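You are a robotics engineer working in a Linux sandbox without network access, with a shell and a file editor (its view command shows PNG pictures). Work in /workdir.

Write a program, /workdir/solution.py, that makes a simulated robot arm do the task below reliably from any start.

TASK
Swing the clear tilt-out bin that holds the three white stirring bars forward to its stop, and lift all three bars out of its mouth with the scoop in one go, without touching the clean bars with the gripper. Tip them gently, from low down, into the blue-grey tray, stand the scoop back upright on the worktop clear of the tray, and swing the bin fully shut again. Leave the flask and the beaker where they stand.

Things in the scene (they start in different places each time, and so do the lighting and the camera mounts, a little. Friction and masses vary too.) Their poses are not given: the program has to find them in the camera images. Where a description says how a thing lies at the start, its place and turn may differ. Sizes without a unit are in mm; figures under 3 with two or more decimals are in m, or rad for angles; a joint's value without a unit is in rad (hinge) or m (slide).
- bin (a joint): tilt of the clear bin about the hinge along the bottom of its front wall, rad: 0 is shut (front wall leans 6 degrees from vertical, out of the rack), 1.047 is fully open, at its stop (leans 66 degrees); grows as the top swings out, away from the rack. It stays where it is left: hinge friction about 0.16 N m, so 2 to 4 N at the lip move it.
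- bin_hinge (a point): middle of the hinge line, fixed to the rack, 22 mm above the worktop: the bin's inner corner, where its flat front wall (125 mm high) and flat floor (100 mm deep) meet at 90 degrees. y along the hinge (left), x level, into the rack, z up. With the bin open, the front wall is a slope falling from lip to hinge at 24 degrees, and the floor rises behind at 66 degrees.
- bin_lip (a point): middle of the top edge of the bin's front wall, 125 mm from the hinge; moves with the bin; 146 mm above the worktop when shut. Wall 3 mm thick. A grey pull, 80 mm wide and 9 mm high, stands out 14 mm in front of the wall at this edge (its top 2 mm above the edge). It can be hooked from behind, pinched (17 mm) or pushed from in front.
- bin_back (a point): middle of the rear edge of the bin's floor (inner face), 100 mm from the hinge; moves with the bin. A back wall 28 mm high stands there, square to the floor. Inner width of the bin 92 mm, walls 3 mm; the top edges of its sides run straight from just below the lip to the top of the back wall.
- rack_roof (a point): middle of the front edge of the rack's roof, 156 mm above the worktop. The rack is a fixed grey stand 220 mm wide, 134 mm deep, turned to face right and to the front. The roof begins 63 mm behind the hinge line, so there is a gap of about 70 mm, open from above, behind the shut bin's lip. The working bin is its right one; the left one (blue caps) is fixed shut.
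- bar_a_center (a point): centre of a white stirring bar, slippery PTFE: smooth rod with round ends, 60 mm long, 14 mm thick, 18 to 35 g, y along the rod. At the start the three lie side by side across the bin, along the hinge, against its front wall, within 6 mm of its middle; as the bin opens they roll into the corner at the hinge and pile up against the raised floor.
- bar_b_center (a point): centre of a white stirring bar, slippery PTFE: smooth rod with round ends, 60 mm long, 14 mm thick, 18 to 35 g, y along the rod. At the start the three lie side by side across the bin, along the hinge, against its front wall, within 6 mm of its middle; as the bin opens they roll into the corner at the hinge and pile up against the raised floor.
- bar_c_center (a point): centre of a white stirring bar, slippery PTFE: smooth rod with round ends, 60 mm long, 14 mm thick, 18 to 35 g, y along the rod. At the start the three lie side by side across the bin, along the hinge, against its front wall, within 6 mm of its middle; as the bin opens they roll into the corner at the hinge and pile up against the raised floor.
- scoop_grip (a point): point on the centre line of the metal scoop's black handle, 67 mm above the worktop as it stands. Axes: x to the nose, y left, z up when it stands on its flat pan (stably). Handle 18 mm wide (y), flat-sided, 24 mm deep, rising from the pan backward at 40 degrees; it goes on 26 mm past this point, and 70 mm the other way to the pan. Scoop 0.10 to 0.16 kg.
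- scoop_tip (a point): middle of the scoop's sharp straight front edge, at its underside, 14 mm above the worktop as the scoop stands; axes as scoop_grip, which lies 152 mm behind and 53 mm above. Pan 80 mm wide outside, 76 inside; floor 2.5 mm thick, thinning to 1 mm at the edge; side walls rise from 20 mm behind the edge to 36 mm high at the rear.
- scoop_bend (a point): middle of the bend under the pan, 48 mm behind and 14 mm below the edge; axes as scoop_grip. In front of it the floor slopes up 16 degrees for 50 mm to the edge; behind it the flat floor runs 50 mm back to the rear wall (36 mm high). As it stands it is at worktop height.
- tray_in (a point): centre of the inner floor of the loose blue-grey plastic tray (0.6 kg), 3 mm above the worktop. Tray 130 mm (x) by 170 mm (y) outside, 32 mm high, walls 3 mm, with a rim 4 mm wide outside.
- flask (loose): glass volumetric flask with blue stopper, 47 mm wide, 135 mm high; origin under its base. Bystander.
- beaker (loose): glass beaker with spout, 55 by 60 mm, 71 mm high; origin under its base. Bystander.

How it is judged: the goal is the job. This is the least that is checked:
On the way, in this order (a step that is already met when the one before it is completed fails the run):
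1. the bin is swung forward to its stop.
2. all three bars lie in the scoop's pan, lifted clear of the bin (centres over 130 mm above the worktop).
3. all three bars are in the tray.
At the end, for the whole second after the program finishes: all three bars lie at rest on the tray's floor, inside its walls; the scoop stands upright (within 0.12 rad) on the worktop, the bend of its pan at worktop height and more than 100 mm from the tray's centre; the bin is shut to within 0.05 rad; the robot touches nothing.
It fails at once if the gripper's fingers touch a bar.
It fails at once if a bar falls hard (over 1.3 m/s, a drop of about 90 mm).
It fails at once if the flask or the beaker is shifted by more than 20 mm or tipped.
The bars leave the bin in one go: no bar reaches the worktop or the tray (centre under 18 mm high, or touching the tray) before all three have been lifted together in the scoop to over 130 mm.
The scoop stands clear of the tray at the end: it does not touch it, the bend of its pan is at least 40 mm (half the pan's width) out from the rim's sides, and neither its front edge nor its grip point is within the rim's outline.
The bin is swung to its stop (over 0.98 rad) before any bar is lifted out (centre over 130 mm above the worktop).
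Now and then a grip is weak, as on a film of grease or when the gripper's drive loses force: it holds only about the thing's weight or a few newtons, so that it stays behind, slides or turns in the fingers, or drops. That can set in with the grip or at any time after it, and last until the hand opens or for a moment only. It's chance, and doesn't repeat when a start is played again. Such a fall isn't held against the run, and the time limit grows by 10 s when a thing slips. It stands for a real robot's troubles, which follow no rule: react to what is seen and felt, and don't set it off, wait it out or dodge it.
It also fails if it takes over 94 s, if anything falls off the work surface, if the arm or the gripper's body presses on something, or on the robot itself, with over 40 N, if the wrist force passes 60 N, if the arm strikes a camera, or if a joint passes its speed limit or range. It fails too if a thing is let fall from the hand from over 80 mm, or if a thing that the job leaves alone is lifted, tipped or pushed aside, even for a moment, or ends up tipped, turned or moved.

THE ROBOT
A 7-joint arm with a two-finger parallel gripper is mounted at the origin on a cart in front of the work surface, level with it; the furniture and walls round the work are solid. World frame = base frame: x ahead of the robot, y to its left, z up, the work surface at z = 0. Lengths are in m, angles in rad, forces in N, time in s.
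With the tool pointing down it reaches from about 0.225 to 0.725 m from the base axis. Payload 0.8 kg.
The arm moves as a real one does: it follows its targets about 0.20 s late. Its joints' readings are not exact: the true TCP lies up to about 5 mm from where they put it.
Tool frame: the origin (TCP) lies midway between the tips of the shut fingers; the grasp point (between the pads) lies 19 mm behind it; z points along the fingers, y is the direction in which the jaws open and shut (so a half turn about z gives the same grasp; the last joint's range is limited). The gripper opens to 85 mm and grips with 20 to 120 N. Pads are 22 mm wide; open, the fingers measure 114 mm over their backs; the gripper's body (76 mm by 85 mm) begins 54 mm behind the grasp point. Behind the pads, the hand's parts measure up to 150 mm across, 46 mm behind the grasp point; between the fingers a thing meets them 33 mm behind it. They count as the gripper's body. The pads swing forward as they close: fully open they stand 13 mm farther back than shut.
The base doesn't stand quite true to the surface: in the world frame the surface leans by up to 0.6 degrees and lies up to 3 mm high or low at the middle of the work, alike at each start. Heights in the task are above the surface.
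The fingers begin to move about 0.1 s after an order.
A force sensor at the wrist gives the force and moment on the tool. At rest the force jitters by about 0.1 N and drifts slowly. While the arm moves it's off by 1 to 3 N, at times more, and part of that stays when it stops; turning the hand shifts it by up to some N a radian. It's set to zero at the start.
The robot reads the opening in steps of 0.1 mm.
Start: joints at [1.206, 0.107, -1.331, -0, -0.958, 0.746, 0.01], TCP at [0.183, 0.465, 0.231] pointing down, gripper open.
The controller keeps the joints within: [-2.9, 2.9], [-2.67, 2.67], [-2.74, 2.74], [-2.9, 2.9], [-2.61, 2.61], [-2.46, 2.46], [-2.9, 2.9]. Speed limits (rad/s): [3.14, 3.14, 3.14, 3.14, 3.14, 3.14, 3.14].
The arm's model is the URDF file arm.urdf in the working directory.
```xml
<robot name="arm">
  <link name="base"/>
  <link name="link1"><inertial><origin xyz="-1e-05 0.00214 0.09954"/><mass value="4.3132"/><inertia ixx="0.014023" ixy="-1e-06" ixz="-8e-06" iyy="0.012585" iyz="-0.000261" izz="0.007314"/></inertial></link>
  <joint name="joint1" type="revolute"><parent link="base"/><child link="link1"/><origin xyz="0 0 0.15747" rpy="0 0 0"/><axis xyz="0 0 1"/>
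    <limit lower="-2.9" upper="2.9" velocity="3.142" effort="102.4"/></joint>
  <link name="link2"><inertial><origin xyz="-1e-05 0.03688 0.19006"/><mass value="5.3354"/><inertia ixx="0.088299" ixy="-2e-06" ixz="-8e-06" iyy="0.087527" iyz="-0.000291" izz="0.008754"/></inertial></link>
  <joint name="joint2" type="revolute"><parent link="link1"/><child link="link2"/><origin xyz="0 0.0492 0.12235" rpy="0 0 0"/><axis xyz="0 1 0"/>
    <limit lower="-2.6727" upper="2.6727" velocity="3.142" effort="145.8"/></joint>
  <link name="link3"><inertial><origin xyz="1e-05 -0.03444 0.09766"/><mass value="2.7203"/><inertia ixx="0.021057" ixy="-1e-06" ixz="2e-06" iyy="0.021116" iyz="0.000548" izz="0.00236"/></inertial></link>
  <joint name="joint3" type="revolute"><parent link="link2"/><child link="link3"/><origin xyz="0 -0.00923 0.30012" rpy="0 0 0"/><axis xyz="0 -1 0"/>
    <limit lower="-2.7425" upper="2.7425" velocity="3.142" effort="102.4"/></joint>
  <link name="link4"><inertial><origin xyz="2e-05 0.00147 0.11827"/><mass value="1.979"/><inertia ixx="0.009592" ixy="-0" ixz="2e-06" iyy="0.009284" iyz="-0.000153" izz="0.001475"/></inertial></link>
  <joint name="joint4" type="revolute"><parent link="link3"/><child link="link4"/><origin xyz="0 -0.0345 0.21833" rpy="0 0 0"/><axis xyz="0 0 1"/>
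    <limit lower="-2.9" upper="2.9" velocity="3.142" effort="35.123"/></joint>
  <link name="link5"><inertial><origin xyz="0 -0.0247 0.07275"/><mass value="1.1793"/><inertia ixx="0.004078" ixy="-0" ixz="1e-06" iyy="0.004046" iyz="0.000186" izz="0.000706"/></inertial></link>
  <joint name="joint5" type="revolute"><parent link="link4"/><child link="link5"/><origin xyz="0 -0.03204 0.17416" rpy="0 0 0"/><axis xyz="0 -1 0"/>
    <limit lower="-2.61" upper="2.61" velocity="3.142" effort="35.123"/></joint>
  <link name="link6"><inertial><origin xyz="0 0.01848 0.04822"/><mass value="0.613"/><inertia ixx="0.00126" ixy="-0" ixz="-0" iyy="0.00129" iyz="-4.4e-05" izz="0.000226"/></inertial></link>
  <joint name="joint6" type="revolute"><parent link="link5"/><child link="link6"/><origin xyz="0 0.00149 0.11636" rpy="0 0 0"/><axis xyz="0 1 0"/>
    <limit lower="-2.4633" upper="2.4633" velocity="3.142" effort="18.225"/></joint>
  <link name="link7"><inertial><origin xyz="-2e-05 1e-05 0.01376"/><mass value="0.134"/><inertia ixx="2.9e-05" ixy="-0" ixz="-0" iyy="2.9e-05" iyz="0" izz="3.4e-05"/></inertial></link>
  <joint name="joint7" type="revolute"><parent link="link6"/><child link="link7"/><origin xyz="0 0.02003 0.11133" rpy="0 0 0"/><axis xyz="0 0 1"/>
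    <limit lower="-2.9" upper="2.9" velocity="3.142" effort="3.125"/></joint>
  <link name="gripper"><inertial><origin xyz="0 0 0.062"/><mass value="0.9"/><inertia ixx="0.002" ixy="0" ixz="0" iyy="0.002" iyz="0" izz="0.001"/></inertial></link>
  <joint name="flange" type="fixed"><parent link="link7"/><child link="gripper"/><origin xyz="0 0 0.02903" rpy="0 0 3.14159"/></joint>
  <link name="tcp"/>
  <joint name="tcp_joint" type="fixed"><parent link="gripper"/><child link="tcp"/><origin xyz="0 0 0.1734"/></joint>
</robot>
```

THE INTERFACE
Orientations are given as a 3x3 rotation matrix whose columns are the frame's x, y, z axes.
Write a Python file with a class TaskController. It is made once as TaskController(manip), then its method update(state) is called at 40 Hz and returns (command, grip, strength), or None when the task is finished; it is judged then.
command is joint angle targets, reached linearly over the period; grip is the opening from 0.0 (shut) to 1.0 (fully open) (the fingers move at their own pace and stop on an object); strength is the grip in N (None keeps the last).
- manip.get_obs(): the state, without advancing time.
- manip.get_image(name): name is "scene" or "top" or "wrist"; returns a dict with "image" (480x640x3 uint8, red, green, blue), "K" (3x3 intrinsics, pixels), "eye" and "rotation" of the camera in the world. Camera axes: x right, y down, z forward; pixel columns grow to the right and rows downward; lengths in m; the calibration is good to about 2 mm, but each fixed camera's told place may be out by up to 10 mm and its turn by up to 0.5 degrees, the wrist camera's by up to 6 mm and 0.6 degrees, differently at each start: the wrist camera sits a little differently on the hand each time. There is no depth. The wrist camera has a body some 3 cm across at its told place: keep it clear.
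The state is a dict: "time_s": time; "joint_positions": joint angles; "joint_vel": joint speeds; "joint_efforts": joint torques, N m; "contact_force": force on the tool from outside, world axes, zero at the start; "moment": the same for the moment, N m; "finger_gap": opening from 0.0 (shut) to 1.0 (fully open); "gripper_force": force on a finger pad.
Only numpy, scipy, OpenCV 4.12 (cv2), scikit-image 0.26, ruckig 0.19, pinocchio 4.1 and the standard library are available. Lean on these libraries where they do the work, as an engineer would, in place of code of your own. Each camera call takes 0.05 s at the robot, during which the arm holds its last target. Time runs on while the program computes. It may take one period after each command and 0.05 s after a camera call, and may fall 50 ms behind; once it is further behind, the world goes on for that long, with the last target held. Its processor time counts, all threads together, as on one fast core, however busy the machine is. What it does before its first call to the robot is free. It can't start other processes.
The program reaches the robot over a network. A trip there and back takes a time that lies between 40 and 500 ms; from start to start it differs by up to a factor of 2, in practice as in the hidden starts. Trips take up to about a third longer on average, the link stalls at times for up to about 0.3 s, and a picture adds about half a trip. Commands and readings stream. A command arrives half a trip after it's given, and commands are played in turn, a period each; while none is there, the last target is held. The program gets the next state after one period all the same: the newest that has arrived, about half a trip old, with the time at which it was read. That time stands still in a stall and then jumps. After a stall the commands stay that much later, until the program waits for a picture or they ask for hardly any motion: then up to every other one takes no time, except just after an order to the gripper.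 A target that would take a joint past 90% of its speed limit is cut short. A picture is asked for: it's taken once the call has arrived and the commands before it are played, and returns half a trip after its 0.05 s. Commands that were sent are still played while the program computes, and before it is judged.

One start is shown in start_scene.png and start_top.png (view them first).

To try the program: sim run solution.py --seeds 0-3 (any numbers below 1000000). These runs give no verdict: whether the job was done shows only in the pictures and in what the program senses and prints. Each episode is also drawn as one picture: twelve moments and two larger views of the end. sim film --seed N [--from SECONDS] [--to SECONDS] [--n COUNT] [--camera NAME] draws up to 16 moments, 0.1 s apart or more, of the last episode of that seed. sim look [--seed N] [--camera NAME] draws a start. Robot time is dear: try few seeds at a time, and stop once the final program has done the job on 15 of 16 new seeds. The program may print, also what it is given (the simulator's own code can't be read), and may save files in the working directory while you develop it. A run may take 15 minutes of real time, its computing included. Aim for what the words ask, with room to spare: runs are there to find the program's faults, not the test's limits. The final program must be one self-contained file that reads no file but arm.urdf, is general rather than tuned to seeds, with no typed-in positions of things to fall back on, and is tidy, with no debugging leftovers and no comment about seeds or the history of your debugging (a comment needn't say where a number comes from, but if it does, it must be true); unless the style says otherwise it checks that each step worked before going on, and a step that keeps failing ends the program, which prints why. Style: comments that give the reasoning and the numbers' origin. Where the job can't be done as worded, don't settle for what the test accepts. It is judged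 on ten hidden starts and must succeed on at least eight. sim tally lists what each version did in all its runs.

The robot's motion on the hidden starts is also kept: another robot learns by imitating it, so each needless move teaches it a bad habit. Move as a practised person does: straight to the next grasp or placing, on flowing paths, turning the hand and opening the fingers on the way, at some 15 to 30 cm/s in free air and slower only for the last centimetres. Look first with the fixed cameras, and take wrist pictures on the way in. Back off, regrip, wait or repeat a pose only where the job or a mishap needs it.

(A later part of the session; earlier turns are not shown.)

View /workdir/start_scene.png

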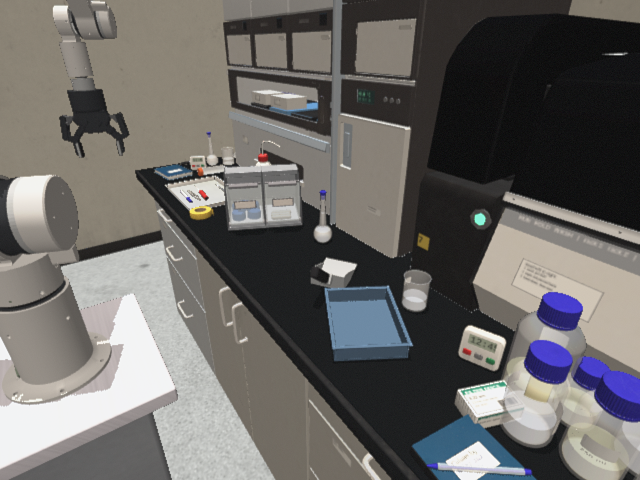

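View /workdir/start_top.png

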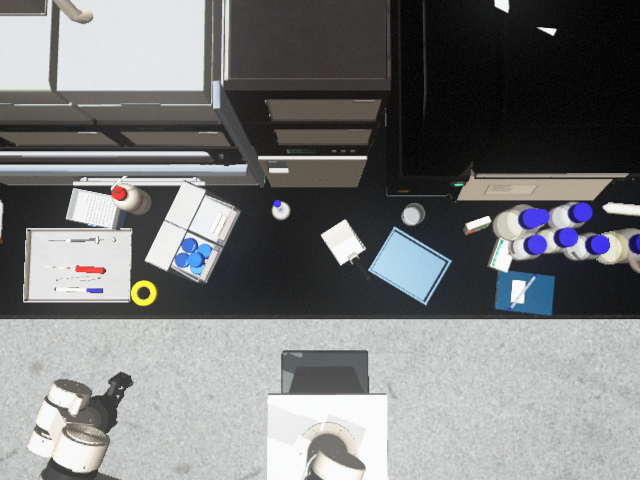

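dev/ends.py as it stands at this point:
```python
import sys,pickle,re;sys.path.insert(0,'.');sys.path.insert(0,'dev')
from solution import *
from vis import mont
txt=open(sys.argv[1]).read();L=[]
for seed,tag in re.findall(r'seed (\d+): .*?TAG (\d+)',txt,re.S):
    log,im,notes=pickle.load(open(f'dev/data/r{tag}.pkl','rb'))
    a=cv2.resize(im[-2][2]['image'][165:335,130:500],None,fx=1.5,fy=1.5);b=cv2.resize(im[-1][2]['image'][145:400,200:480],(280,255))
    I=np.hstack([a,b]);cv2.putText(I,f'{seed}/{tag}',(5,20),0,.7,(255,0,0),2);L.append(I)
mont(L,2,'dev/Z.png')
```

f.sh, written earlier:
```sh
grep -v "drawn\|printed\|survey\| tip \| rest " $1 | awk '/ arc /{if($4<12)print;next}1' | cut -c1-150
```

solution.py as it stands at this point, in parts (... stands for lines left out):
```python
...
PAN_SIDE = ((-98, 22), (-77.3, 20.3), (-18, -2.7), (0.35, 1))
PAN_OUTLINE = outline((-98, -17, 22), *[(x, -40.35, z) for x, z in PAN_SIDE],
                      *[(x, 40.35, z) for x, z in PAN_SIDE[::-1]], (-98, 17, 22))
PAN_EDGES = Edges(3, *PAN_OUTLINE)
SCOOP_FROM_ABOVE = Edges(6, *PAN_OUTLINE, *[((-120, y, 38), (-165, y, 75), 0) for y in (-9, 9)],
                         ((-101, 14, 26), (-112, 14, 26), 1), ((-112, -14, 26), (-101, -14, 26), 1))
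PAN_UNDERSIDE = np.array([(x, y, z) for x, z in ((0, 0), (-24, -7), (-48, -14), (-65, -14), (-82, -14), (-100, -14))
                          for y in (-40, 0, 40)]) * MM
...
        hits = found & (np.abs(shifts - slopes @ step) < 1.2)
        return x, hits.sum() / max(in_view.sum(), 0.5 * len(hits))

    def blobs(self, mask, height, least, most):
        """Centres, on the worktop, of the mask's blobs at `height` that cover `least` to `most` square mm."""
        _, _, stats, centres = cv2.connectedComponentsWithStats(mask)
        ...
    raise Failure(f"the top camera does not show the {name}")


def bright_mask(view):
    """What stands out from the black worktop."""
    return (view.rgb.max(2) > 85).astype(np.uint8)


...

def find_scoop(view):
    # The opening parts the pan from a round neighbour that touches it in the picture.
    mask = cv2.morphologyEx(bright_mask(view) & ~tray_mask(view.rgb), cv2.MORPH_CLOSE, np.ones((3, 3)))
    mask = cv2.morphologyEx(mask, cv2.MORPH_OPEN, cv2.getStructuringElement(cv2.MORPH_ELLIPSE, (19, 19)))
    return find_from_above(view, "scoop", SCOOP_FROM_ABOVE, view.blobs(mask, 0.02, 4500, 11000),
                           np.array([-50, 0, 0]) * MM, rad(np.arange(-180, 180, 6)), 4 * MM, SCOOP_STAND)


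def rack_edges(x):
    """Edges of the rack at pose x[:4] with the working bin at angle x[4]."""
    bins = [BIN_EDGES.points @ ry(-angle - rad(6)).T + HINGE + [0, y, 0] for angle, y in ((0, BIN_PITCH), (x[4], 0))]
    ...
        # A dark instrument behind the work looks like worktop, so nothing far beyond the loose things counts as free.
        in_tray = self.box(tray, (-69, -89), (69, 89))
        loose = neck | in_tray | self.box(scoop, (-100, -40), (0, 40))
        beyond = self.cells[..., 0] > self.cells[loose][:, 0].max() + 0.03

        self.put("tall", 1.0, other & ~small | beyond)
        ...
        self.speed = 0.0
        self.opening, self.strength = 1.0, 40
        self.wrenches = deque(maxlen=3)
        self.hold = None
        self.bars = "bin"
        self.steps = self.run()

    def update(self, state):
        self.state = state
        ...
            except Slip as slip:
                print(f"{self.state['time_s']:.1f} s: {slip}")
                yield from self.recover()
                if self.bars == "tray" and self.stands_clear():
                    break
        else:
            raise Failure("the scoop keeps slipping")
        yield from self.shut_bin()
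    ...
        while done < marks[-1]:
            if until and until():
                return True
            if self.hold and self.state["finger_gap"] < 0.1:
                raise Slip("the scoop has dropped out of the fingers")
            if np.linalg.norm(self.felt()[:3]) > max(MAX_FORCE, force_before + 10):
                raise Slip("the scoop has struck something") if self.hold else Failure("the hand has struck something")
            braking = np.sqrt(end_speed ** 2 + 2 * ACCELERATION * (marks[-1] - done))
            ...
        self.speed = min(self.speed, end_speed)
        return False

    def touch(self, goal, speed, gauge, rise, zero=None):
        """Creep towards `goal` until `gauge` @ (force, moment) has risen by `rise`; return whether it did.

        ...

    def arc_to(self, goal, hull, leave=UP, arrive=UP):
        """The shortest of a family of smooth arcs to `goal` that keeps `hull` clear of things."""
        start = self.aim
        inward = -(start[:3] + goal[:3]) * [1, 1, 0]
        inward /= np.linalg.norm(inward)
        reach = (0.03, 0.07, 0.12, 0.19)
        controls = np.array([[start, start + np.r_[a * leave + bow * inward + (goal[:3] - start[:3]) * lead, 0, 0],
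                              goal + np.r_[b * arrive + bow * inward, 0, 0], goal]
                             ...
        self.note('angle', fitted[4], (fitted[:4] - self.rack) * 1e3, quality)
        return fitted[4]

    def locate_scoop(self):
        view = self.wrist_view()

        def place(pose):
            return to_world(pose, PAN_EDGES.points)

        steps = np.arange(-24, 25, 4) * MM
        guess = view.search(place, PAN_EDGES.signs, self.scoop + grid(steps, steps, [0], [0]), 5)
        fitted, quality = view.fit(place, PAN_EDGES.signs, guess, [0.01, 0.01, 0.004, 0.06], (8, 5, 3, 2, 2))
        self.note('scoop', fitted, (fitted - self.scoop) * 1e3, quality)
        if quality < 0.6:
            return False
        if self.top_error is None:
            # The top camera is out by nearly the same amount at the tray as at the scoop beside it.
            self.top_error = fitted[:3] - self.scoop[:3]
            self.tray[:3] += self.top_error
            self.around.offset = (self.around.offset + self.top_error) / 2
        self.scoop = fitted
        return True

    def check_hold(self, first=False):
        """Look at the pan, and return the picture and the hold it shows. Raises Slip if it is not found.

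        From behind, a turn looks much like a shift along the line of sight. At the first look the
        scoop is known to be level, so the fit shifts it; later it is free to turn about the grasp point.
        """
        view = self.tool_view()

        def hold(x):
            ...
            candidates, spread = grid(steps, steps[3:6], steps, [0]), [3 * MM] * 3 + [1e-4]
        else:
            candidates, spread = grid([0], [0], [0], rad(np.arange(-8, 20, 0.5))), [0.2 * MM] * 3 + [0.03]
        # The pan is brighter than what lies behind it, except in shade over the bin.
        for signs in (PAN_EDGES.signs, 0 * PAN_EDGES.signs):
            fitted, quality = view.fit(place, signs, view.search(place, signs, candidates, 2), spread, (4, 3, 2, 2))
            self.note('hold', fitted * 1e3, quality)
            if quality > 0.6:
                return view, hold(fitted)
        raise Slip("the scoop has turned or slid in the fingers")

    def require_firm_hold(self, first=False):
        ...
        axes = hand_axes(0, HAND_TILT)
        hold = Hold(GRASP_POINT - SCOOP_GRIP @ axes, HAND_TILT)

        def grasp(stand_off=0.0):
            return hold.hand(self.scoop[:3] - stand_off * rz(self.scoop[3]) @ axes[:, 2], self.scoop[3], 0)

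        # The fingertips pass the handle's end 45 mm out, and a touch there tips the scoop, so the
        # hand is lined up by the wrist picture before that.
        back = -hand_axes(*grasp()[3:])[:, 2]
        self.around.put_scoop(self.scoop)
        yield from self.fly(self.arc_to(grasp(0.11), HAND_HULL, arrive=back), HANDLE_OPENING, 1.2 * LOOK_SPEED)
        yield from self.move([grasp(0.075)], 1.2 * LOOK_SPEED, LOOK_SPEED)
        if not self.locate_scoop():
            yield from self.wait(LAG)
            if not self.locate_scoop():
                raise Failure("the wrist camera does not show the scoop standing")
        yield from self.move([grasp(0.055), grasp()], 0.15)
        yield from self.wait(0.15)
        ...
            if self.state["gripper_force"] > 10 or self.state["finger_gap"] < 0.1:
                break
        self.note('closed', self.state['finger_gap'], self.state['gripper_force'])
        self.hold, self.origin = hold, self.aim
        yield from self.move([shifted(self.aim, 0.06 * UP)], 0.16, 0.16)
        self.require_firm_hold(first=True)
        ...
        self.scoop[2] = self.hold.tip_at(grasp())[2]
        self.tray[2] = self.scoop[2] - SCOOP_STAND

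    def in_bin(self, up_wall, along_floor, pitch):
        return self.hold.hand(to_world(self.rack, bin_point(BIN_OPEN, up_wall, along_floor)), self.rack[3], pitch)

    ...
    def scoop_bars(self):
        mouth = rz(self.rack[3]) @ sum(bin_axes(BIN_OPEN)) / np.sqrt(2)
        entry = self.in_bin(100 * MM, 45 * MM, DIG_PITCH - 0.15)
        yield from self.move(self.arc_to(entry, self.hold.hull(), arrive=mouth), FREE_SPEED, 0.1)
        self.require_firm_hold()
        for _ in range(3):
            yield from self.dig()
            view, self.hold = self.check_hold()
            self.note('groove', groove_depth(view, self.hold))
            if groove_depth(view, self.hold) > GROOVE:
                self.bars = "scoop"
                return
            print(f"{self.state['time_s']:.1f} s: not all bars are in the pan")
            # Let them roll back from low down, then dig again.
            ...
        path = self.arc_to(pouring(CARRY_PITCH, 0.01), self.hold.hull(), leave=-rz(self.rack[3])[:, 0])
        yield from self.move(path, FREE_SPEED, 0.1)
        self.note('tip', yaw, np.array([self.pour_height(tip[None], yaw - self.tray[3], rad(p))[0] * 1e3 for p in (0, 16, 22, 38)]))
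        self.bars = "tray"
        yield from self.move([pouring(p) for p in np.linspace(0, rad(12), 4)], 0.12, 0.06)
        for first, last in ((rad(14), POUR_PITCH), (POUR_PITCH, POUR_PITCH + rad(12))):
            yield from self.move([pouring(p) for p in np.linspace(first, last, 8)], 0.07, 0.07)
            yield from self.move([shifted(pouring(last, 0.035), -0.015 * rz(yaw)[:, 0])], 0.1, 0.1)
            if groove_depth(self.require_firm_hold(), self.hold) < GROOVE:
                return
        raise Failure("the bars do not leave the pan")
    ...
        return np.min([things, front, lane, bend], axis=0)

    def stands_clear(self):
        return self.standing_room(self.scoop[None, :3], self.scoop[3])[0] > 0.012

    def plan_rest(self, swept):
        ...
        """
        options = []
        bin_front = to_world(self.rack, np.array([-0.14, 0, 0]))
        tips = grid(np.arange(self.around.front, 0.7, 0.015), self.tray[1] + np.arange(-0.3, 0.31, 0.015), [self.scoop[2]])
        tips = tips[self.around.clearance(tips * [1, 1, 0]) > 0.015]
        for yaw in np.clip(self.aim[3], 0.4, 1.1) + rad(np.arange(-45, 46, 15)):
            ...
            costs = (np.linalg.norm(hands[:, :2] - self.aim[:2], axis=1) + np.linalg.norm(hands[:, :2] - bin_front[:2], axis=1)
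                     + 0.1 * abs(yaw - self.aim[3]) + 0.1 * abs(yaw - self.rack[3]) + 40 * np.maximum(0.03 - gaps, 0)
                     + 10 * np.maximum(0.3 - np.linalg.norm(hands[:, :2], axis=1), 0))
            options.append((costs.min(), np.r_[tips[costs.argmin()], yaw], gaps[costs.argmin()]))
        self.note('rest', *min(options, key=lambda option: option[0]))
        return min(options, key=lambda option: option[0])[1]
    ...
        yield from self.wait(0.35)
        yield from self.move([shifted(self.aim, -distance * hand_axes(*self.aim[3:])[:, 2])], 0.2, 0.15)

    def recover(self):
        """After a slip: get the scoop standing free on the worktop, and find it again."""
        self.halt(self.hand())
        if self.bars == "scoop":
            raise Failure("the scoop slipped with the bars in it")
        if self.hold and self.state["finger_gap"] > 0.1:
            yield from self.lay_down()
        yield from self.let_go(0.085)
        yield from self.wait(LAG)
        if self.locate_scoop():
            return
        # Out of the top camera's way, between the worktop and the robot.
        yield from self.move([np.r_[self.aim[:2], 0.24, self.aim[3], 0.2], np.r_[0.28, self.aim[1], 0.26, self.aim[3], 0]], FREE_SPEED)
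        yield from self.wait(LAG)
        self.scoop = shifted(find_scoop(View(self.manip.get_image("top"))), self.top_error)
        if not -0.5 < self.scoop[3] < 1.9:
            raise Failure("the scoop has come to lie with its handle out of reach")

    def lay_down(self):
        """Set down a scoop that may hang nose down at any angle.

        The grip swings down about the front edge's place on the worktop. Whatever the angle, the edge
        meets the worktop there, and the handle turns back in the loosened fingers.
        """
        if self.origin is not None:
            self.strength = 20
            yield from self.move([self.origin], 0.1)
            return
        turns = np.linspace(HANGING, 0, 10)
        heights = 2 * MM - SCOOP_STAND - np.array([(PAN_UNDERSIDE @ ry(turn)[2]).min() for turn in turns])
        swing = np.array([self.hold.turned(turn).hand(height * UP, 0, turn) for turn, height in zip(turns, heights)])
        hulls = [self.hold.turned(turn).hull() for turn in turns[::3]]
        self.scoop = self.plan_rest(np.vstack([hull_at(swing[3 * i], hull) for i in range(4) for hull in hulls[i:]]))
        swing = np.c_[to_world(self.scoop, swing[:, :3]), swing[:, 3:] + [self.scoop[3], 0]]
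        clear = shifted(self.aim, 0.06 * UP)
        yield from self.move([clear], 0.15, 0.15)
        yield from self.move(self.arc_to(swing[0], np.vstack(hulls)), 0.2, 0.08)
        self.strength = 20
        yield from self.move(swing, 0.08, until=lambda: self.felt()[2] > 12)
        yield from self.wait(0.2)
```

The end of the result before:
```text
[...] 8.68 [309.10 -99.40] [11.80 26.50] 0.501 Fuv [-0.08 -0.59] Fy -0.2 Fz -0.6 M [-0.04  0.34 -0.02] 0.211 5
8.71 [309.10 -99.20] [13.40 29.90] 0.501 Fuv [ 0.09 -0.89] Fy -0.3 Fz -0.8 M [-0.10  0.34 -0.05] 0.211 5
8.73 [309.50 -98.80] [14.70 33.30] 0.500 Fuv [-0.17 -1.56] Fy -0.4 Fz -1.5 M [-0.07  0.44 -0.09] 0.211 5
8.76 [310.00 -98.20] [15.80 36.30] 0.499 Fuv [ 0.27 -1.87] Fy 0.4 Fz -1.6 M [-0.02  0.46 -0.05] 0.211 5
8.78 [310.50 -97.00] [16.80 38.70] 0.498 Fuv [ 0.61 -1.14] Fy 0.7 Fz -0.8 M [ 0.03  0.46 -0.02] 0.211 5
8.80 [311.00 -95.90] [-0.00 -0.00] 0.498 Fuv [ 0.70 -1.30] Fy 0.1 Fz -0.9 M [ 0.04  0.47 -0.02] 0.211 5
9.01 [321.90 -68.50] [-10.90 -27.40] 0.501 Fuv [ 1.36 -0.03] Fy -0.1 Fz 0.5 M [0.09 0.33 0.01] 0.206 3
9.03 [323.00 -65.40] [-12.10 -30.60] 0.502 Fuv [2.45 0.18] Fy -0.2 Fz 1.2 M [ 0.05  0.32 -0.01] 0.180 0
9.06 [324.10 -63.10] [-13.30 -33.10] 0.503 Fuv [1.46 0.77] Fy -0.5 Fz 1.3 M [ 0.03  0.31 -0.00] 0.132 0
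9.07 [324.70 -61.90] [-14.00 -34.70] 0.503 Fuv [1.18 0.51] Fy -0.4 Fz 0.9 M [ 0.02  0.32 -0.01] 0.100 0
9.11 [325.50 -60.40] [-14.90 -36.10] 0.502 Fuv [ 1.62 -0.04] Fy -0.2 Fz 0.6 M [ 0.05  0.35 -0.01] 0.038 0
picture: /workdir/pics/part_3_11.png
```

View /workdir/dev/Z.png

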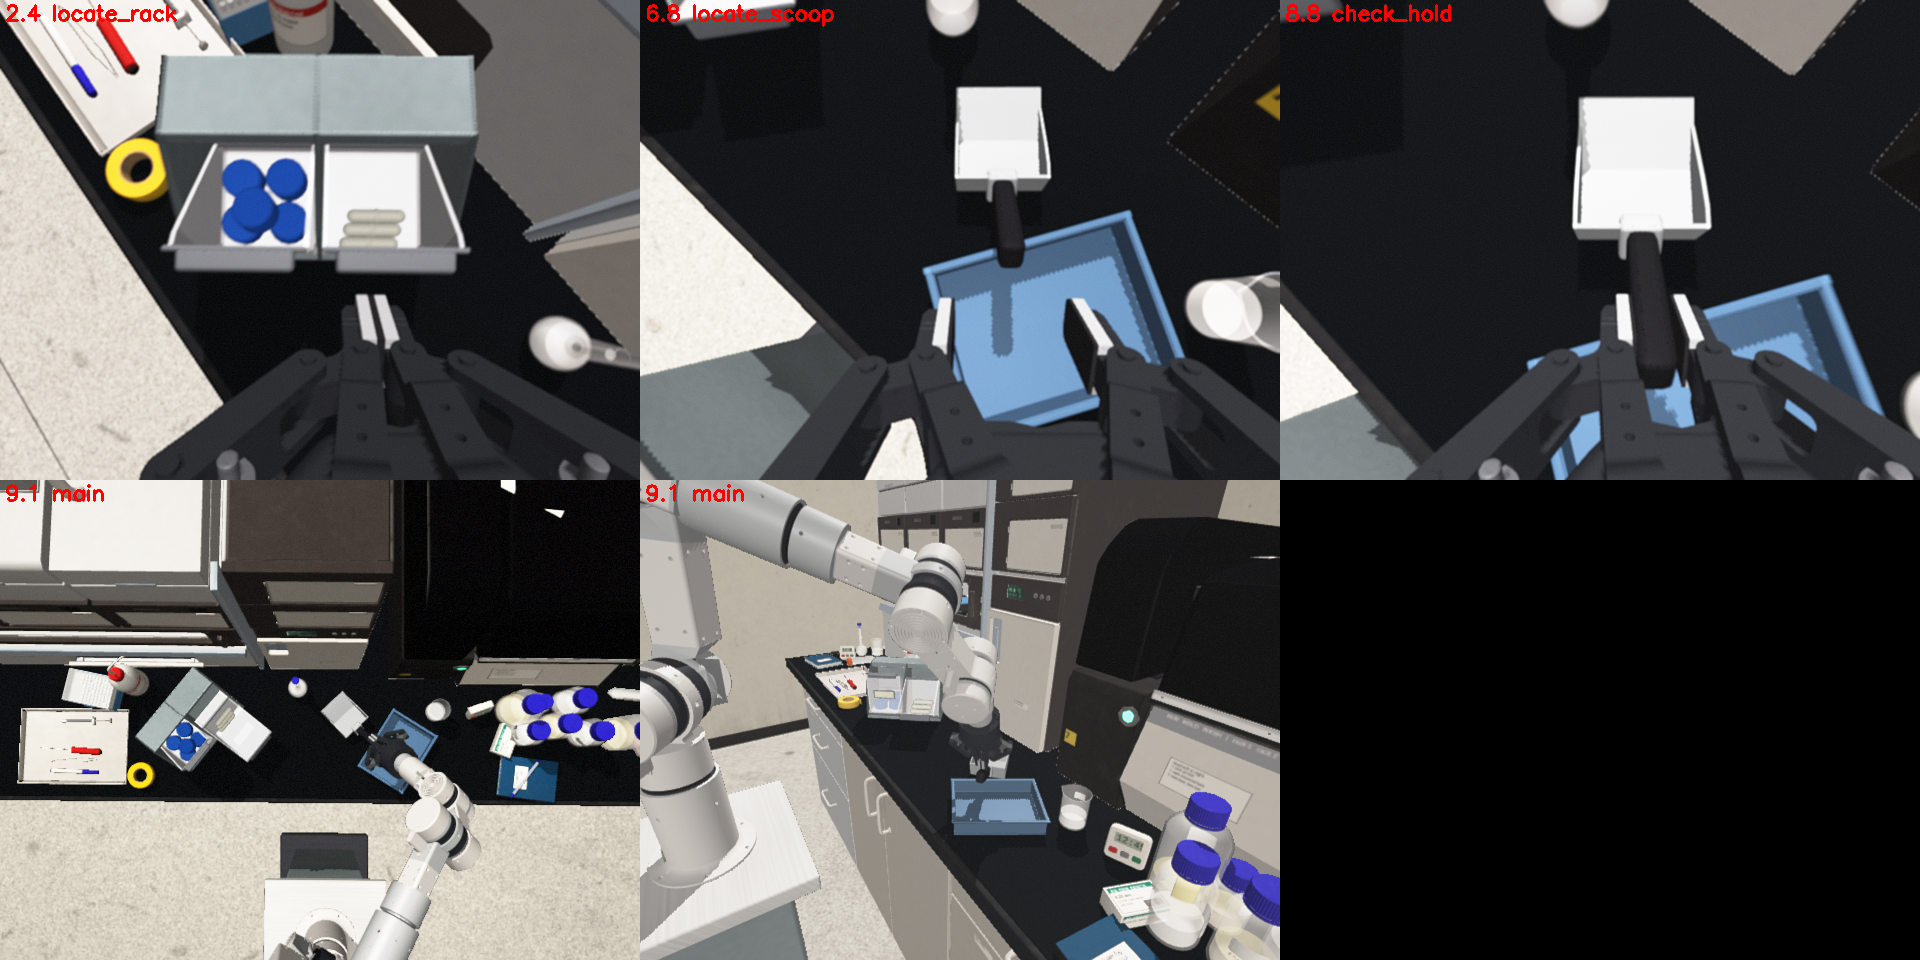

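```bash
cd /workdir; python3 - <<'E'
s=open('solution.py').read()
def rep(a,b,n=1):
    global s
    assert a in s,a
    s=s.replace(a,b)
def block(a,b,new):
    global s
    i=s.index(a);j=s.index(b,i) if b else len(s);s=s[:i]+new+s[j:]
rep("self.cells[loose][:, 0].max() + 0.03","max(self.cells[loose][:, 0].max() + 0.03, rack[0] + 0.07)")
rep('''            if self.hold and self.state["finger_gap"] < 0.1:
                raise Slip("the scoop has dropped out of the fingers")
''','''            self.watch_grip()
''')
rep('''    def touch(self''','''    def watch_grip(self):
        if self.hold and self.state["finger_gap"] < 0.1:
            raise Slip("the scoop has slid out of the fingers")
        # With the bars aboard, the best place to put the scoop down is the tray it is going to anyway.
        if self.hold and self.bars != "scoop" and self.strength == GRIP_FORCE and self.state["gripper_force"] < 10:
            raise Slip("the fingers have lost their force")

    def touch(self''')
rep('''        start = self.aim
        inward''','''        start = self.aim
        if np.linalg.norm((goal - start)[:3]) < 0.05:
            return np.linspace(start, goal, 40)
        inward''')
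block("    def locate_scoop","        if self.top_error is None",'''    def locate_scoop(self):
        """Refine the scoop's pose from a wrist picture. After a slip it may lie nose down, on the tray or in the bin."""
        view = self.wrist_view()
        middle = np.array([-0.05, 0, 0])

        def pose(x):
            """Shifted by x[:3] in its own level frame, and turned and pitched by x[3:] about the pan's middle."""
            yaw, pitch = self.scoop[3:] + x[3:]
            centre = to_world(self.scoop, x[:3] + ry(self.scoop[4]) @ middle)
            return np.r_[centre - rz(yaw) @ ry(pitch) @ middle, yaw, pitch]

        def place(x):
            moved = pose(x)
            return to_world(moved, PAN_EDGES.points @ ry(moved[4]).T)

        steps = np.arange(-24, 25, 4) * MM
        if self.astray:
            candidates = grid(1.5 * steps, steps[2:-2], [0, 0.015], [-0.1, 0, 0.1], [-0.3, 0, 0.3])
        else:
            candidates = grid(steps, steps, [0], [0], [0])
        spread = [0.01, 0.01, 0.01, 0.06, 0.2] if self.astray else [0.01, 0.01, 0.004, 0.06, 1e-4]
        x, quality = view.fit_pan(place, candidates, 5, spread, (10, 8, 6, 5, 4, 3, 2, 2))
        fitted = pose(x)
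        self.note('scoop', fitted, x * 1e3, quality)
        if quality < PAN_FOUND:
            return False
''')
block("        # The pan is brighter than what","        raise Slip(\"the scoop has turned or",'''        fitted, quality = view.fit_pan(place, candidates, 2, spread, (4, 3, 2, 2))
        self.note('hold', fitted * 1e3, quality)
        if quality >= PAN_FOUND:
            return view, hold(fitted)
''')
rep('''    def blobs(self''','''    def fit_pan(self, place, candidates, gap, spread, reaches):
        """Search and fit the pan's outline. It is brighter than what lies behind it, except in shade over the bin."""
        for signs in (PAN_EDGES.signs, 0 * PAN_EDGES.signs):
            x, quality = self.fit(place, signs, self.search(place, signs, candidates, gap), spread, reaches)
            if quality >= PAN_FOUND:
                break
        return x, quality

    def blobs(self''')
rep("PAN_EDGES = Edges(3, *PAN_OUTLINE)\n","PAN_EDGES = Edges(3, *PAN_OUTLINE)\nPAN_FOUND = 0.6  # share of the outline on edges in the picture; a wrong place scores about 0.3\n")
rep('''    return find_from_above(view, "scoop", SCOOP_FROM_ABOVE, view.blobs(mask, 0.02, 4500, 11000),
                           np.array([-50, 0, 0]) * MM, rad(np.arange(-180, 180, 6)), 4 * MM, SCOOP_STAND)
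''','''    pose = find_from_above(view, "scoop", SCOOP_FROM_ABOVE, view.blobs(mask, 0.02, 4500, 11000),
                           np.array([-50, 0, 0]) * MM, rad(np.arange(-180, 180, 6)), 4 * MM, SCOOP_STAND)
    return np.r_[pose, 0]
''')
rep("        self.hold = None\n        self.bars","        self.hold = None\n        self.refuge = None\n        self.astray = False\n        self.bars")
rep("self.scoop[:3] - stand_off * rz(self.scoop[3]) @ axes[:, 2], self.scoop[3], 0)","self.scoop[:3] + stand_off * back(), *self.scoop[3:])")
rep("        def grasp(stand_off=0.0):","        def back():\n            return -hand_axes(self.scoop[3], HAND_TILT - self.scoop[4])[:, 2]\n\n        def grasp(stand_off=0.0):")
rep("        back = -hand_axes(*grasp()[3:])[:, 2]\n","")
rep("HAND_HULL, arrive=back), HANDLE_OPENING","HAND_HULL, arrive=back()), HANDLE_OPENING")
rep("        yield from self.move([grasp(0.075)], 1.2 * LOOK_SPEED, LOOK_SPEED)\n","        yield from self.move([grasp(0.075)], 1.2 * LOOK_SPEED, LOOK_SPEED)\n        if self.astray:\n            yield from self.wait(LAG)\n")
rep("the scoop standing\")","the scoop lying right side up\")")
block("        self.hold, self.origin = hold","    def in_bin",'''        self.hold, self.refuge = hold, self.scoop
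        # From inside the bin it is drawn back along the wall, so that any bars on it roll off from low down.
        lift = rz(self.rack[3]) @ (np.array([0.05, 0.025]) @ bin_axes(BIN_OPEN)) if self.scoop_in_bin() else 0.06 * UP
        yield from self.move([shifted(self.aim, lift)], 0.16, 0.16)
        self.require_firm_hold(first=True)
        if not self.astray:
            # This look, sharp and close, also gives the worktop's height best.
            self.worktop = self.tray[2] = self.hold.tip_at(grasp())[2] - SCOOP_STAND
        self.refuge, self.astray = None, False

    def scoop_in_bin(self):
        x, y, _ = to_local(self.rack, self.scoop[:3])
        return -0.1 < x < 0.05 and abs(y) < 0.03

    def lying_in_bin(self):
        """The scoop's pose when it lies flat on the open bin's wall, its edge just short of the bars."""
        return np.r_[to_world(self.rack, bin_point(BIN_OPEN, 16 * MM, SCOOP_STAND)), self.rack[3], rad(24)]

''')
rep("            self.tray[:3] += self.top_error\n","            self.tray[:3] += self.top_error\n            self.worktop = self.tray[2]\n")
rep('''        yield from self.move(self.arc_to(entry, self.hold.hull(), arrive=mouth), FREE_SPEED, 0.1)
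        self.require_firm_hold()
''','''        if not self.scoop_in_bin():
            yield from self.move(self.arc_to(entry, self.hold.hull(), arrive=mouth), FREE_SPEED, 0.1)
            self.require_firm_hold()
        self.refuge = self.lying_in_bin()
''')
rep('''                self.bars = "scoop"
''','''                self.bars, self.refuge = "scoop", None
''')
rep('''        self.bars = "tray"
        yield from self.move([pouring(p) for p in np.linspace(0''','''        yield from self.move([pouring(p) for p in np.linspace(0''')
rep('''8)], 0.07, 0.07)
''','''8)], 0.07, 0.07)
            self.bars = "tray"
''')
rep("[self.scoop[2]])","[self.worktop + SCOOP_STAND])")
rep("np.r_[tips[costs.argmin()], yaw], gaps","np.r_[tips[costs.argmin()], yaw, 0], gaps")
rep("        return self.standing_room(self.scoop[None, :3], self.scoop[3])[0] > 0.012","        upright = abs(self.scoop[4]) < 0.08 and abs(self.scoop[2] - self.worktop - SCOOP_STAND) < 0.012\n        return upright and self.standing_room(self.scoop[None, :3], self.scoop[3])[0] > 0.012")
block("    def recover(self)","    def lay_down",'''    def recover(self):
        """After a slip: get the scoop on to something firm, let go of it, and find it again."""
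        self.halt(self.hand())
        self.astray = True
        # A loose grip lets the handle turn back as the pan comes to rest.
        self.strength = 20 if self.refuge is not None else GRIP_FORCE - 1
        try:
            if self.hold and self.refuge is not None:
                self.scoop = self.refuge
                yield from self.move([self.hold.hand(self.scoop[:3], *self.scoop[3:])], 0.1, until=self.jammed)
                yield from self.wait(0.2)
            elif self.hold:
                yield from self.lay_down()
        except Slip:
            self.halt(self.hand())
        self.refuge = None
        yield from self.let_go(0.09)
        yield from self.wait(LAG)
        if self.bars != "scoop" and self.locate_scoop():
            return
        # Out of the top camera's way, between the worktop and the robot.
        yield from self.move([np.r_[self.aim[:2], max(self.aim[2], 0.22), self.aim[3], 0.2],
                              np.r_[self.around.front - 0.07, self.aim[1], 0.26, self.aim[3], 0]], FREE_SPEED)
        yield from self.wait(LAG)
        view = View(self.manip.get_image("top"))
        if self.bars != "bin":
            if bars_in_tray(view, shifted(self.tray, -self.top_error)) < 2.5:
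                raise Failure("the scoop slipped with the bars in it, and they are not all in the tray")
            self.bars = "tray"
        try:
            self.scoop = shifted(find_scoop(view), self.top_error)
        except Failure:
            self.scoop = self.lying_in_bin()  # where white on white hides it from the top camera
        if not -0.5 < self.scoop[3] < 1.9:
            raise Failure("the scoop has come to lie with its handle out of reach")

    def jammed(self):
        return np.linalg.norm(self.felt()[:3]) > 12

''')
rep('''        if self.origin is not None:
            self.strength = 20
            yield from self.move([self.origin], 0.1)
            return
''','')
rep("until=lambda: self.felt()[2] > 12)","until=self.jammed)")
rep("self.strength = 20 if self.refuge is not None else GRIP_FORCE - 1","self.strength = 20 if self.refuge is not None else GRIP_FORCE")
rep('''self.bars != "scoop" and self.strength == GRIP_FORCE and''','''self.bars != "scoop" and not self.recovering and''')
rep("        self.astray = True\n","        self.astray = self.recovering = True\n")
rep("        self.refuge = None\n        yield from self.let_go(0.09)","        self.refuge, self.recovering = None, False\n        yield from self.let_go(0.09)")
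rep("self.astray = False\n        self.bars","self.astray = self.recovering = False\n        self.bars")
rep('''def rack_edges(x):''','''def bars_in_tray(view, tray):
    """The white area on the tray's floor, in bars (60 by 14 mm, round ends)."""
    floor = to_world(tray, grid(np.arange(-60, 61), np.arange(-80, 81), [10]) * MM)
    colours = view.sample(view.rgb, view.project(floor).reshape(121, -1, 2))
    return (bright_mask_of(colours) & ~tray_mask(colours)).sum() / 800


def rack_edges(x):''')
s=s.replace("bright_mask_of(","bright_mask(").replace("bright_mask(view)","bright_mask(view.rgb)").replace("def bright_mask(view.rgb)","def bright_mask(rgb)").replace("return (view.rgb.max(2) > 85)","return (rgb.max(2) > 85)")
rep('''                if self.bars == "tray" and self.stands_clear():
                    break
''','''                if self.bars == "tray" and self.stands_clear():
                    break
''')
open('solution.py','w').write(s)
E
python3 - <<'E'
import sys,pickle,glob;sys.path.insert(0,'/workdir')
from solution import *
for t in ('8975','0684','1035','8938','4638','8239','8274','6689','2265'):
    log,im,notes=pickle.load(open(f'dev/data/r{t}.pkl','rb'));print(t,bars_in_tray(View(im[-2][2]),find_tray(View(im[0][2]))))
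E
cat > dev/emu.json <<'E'
{"8975":["closed",0.2,99,0.209],"0684":["wall",0.5,99,0.209],"1035":["closed",1.3,99,0.209],"8938":["tip",1.0,99,0.209]}
E
sim run dev/log.py --seeds 9,15,16,17 > dev/o1.txt; sh dev/f.sh dev/o1.txt;  python3 dev/ends.py dev/o1.txt
```

View /workdir/dev/Z.png

```text
8975 12.825
0684 3.12375
1035 17.2175
8938 3.27625
4638 3.03125
8239 3.81
8274 3.0675
6689 2.98125
2265 6.44875
seed 9: ran (34.92 s, 0.23 s of it while the program computed)
  peaks (forces smoothed over 0.04 s; joint_speed as a share of its limit): {'wrist_N': 14.73, 'joint_speed': 0.35}
    2.62 rack [ 0.604  0.259  0.     1.099 -0.   ] [-13.47   -1.48    0.308   5.984] 0.803
    5.00 open True 0.02 [ 0.538 -0.059 -0.272  0.407  2.786]
    5.00 arc 72 0.0 {'tall': 0, 'flask': 32, 'low': 49, 'tray': 90, 'rack': 61, 'bin': 0, 'scoop': 54}
    7.78 scoop [ 0.534 -0.198  0.023  0.995 -0.   ] [-5.813  6.499  9.227  8.481 -0.003] 1.0
    9.02 closed 0.196 110.677
    9.22 EMU ['closed', 0.2, 99, 0.209]
    9.5 s: the fingers have lost their force
    11.14 scoop [ 0.533 -0.197  0.023  1.    -0.008] [ 0.887  0.721 -0.183  4.767 -7.718] 1.0
    12.38 scoop [ 0.533 -0.197  0.023  1.    -0.005] [ 0.075 -0.042 -0.356 -0.15   2.751] 1.0
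    13.84 closed 0.195 116.906
    14.34 hold [-0.677 -0.004  2.741  0.001] 1.0
    16.21 hold [0.172 0.036 0.064 2.971] 0.982
    18.04 wall True [61.554  1.078]
    19.94 corner [2.432 1.026]
    22.36 hold [-0.027  0.073 -0.056  8.911] 0.973
    22.36 groove 70.0
    25.80 hold [0.145 0.191 0.09  7.38 ] 1.0
    28.06 down True [ 0.897 -0.328 -4.264  0.302  1.964]
    28.86 scoop [ 0.64  -0.141  0.021  0.227 -0.   ] [ 1.486 -1.801 -2.527  0.379 -0.004] 1.0
    32.38 shut True 0.01 [ 0.001  1.386  0.333  0.65  -5.876]
    33.10 angle -0.003 [-0.677 -0.972  1.037 -1.807] 0.819
    TAG 8975 slow ticks [(0.0, 0.14), (11.1, 0.17), (12.4, 0.12), (25.8, 0.05)]
seed 15: ran (36.88 s, 0.92 s of it while the program computed)
  peaks (forces smoothed over 0.04 s; joint_speed as a share of its limit): {'wrist_N': 18.48, 'joint_speed': 0.66}
    2.52 rack [ 0.584  0.282 -0.002  0.912 -0.   ] [-0.616 -5.147 -1.659 -1.189] 0.803
    4.82 open True 0.0 [1.189 0.501 1.565 0.097 4.542]
    6.57 scoop [0.575 0.037 0.018 0.988 0.   ] [-4.07  -1.176  3.921  3.362  0.003] 1.0
    8.32 closed 0.196 116.926
    8.82 hold [ 0.567 -0.294  3.522  0.006] 0.991
    10.04 hold [  0.162  -0.118   0.156 236.574] 0.892
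    10.0 s: the scoop has turned in the fingers
    15.39 scoop [0.491 0.01  0.019 0.977 0.008] [-0.529 -1.26   4.123  9.597  7.543] 1.0
    16.63 scoop [0.492 0.011 0.018 0.977 0.009] [ 0.378 -0.379 -0.626 -0.132  1.863] 1.0
    18.12 closed 0.202 64.736
    18.4 s: the fingers have lost their force
    20.10 scoop [0.491 0.01  0.018 0.98  0.01 ] [-0.585 -0.01  -0.115  2.876  0.386] 1.0
    21.34 scoop [0.492 0.01  0.018 0.98  0.009] [-0.001 -0.197  0.112 -0.006 -0.532] 1.0
    22.83 closed 0.202 64.765
    23.32 hold [ 0.338 -0.172  2.879  0.001] 1.0
    24.68 hold [0.117 0.042 0.035 1.338] 0.991
    26.53 wall True [61.448  1.538]
    27.06 EMU ['wall', 0.5, 99, 0.209]
    27.4 s: the fingers have lost their force
    29.86 scoop [0.586 0.287 0.087 0.875 0.083] [  10.166    3.207   30.765  -37.29  -335.41 ] 0.613
    31.44 scoop [ 0.565  0.272  0.121  0.95  -0.318] [ -22.025    3.17    14.182   75.946 -401.773] 0.64
    33.40 closed 0.064 0.0
    33.4 s: the scoop has slid out of the fingers
    34.80 scoop [ 0.578  0.28   0.135  0.956 -0.313] [13.957 -5.733 14.523  5.561  5.244] 0.82
    Stopped at 34.8 s: the scoop keeps slipping
    TAG 0684 slow ticks [(0.0, 0.15), (10.0, 0.24), (11.1, 0.04), (15.4, 0.12), (16.6, 0.13), (20.1, 0.13), (21.3, 0.11), (29.9, 0.26), (31.4, 0.12), 
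seed 16: stopped at 27.70 s: the arm or the gripper's body pressed on something with over 40 N (arm wrist1 on robot_cart_c0) (27.7 s, 0.51 s of it whi
  peaks (forces smoothed over 0.04 s; joint_speed as a share of its limit): {'wrist_N': 32.23, 'joint_speed': 0.59}
    2.55 rack [ 0.585  0.263 -0.     0.989 -0.   ] [ 3.202  9.001 -0.372  1.583] 0.864
    4.97 open True 0.0 [ 1.067 -0.046  1.017 -0.183  2.869]
    4.97 arc 72 5.6 {'tall': 0, 'flask': 37, 'low': 51, 'tray': 49, 'rack': 68, 'bin': 0, 'scoop': 55}
    7.81 scoop [ 0.563 -0.235  0.022  0.705  0.   ] [11.949  4.584  7.51   3.851  0.001] 1.0
    9.25 closed 0.196 112.409
    9.75 hold [-0.187  0.108  3.004  0.004] 1.0
    10.55 EMU ['closed', 1.3, 99, 0.209]
    11.82 hold [ 0.166 -0.003  0.016  0.685] 0.874
    14.15 wall False [62.018 -5.468]
    14.2 s: the scoop's edge is not where it should meet the bin's wall
    16.54 scoop [0.578 0.28  0.07  1.071 0.033] [  14.831   11.146   10.078   81.78  -385.768] 0.685
    18.17 scoop [0.58  0.283 0.058 1.069 0.077] [ 4.172  0.267 -9.351 -2.534 43.701] 0.712
    19.78 closed 0.064 0.0
    19.8 s: the scoop has slid out of the fingers
    21.18 scoop [ 0.588  0.294  0.07   1.04  -0.173] [  13.658   -0.595   -0.141  -29.032 -249.387] 0.604
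    22.59 scoop [ 0.596  0.284  0.117  0.972 -0.718] [   7.126   -9.98    22.055  -67.499 -545.351] 0.676
    24.36 closed 0.6 11.047
    24.4 s: the scoop has struck something
    26.00 scoop [ 0.61   0.32   0.118  0.815 -1.08 ] [  52.165   12.899   -9.83  -156.747 -362.082] 0.739
    26.00 arc 47 0.0 {'tall': 172, 'flask': 136, 'low': 123, 'tray': 0, 'rack': 113, 'bin': 26, 'scoop': 30}
seed 17: ran (32.48 s, 0.38 s of it while the program computed)
  peaks (forces smoothed over 0.04 s; joint_speed as a share of its limit): {'wrist_N': 13.91, 'joint_speed': 0.36}
    2.51 rack [ 0.596  0.25  -0.     0.99  -0.   ] [ 8.771 -5.023 -0.039 -4.444] 0.825
    4.83 open True 0.0 [0.686 0.164 0.511 0.373 2.858]
    6.69 scoop [0.583 0.003 0.02  0.723 0.   ] [  4.278 -10.207   5.86   -0.17    0.   ] 1.0
    8.12 closed 0.202 63.579
    8.62 hold [-0.62   0.368  3.297  0.004] 1.0
    9.82 hold [0.183 0.036 0.056 1.185] 0.982
    11.60 wall True [61.445  1.19 ]
    13.47 corner [2.109 1.14 ]
    15.90 hold [ 0.029  0.041 -0.006  2.403] 0.865
    15.90 groove 90.0
    18.93 EMU ['tip', 1.0, 99, 0.209]
    19.8 s: the fingers have lost their force
    26.04 scoop [0.468 0.012 0.019 0.987 0.003] [-0.726 -0.435  2.76  -3.23   3.207] 1.0
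    29.93 shut True 0.0 [ 0.696  2.054  0.83   0.756 -5.185]
    30.66 angle -0.002 [ 0.431 -0.033 -0.126 -0.723] 0.812
    TAG 8938 slow ticks [(0.0, 0.14), (19.8, 0.26), (26.0, 0.14)]
4 run
```

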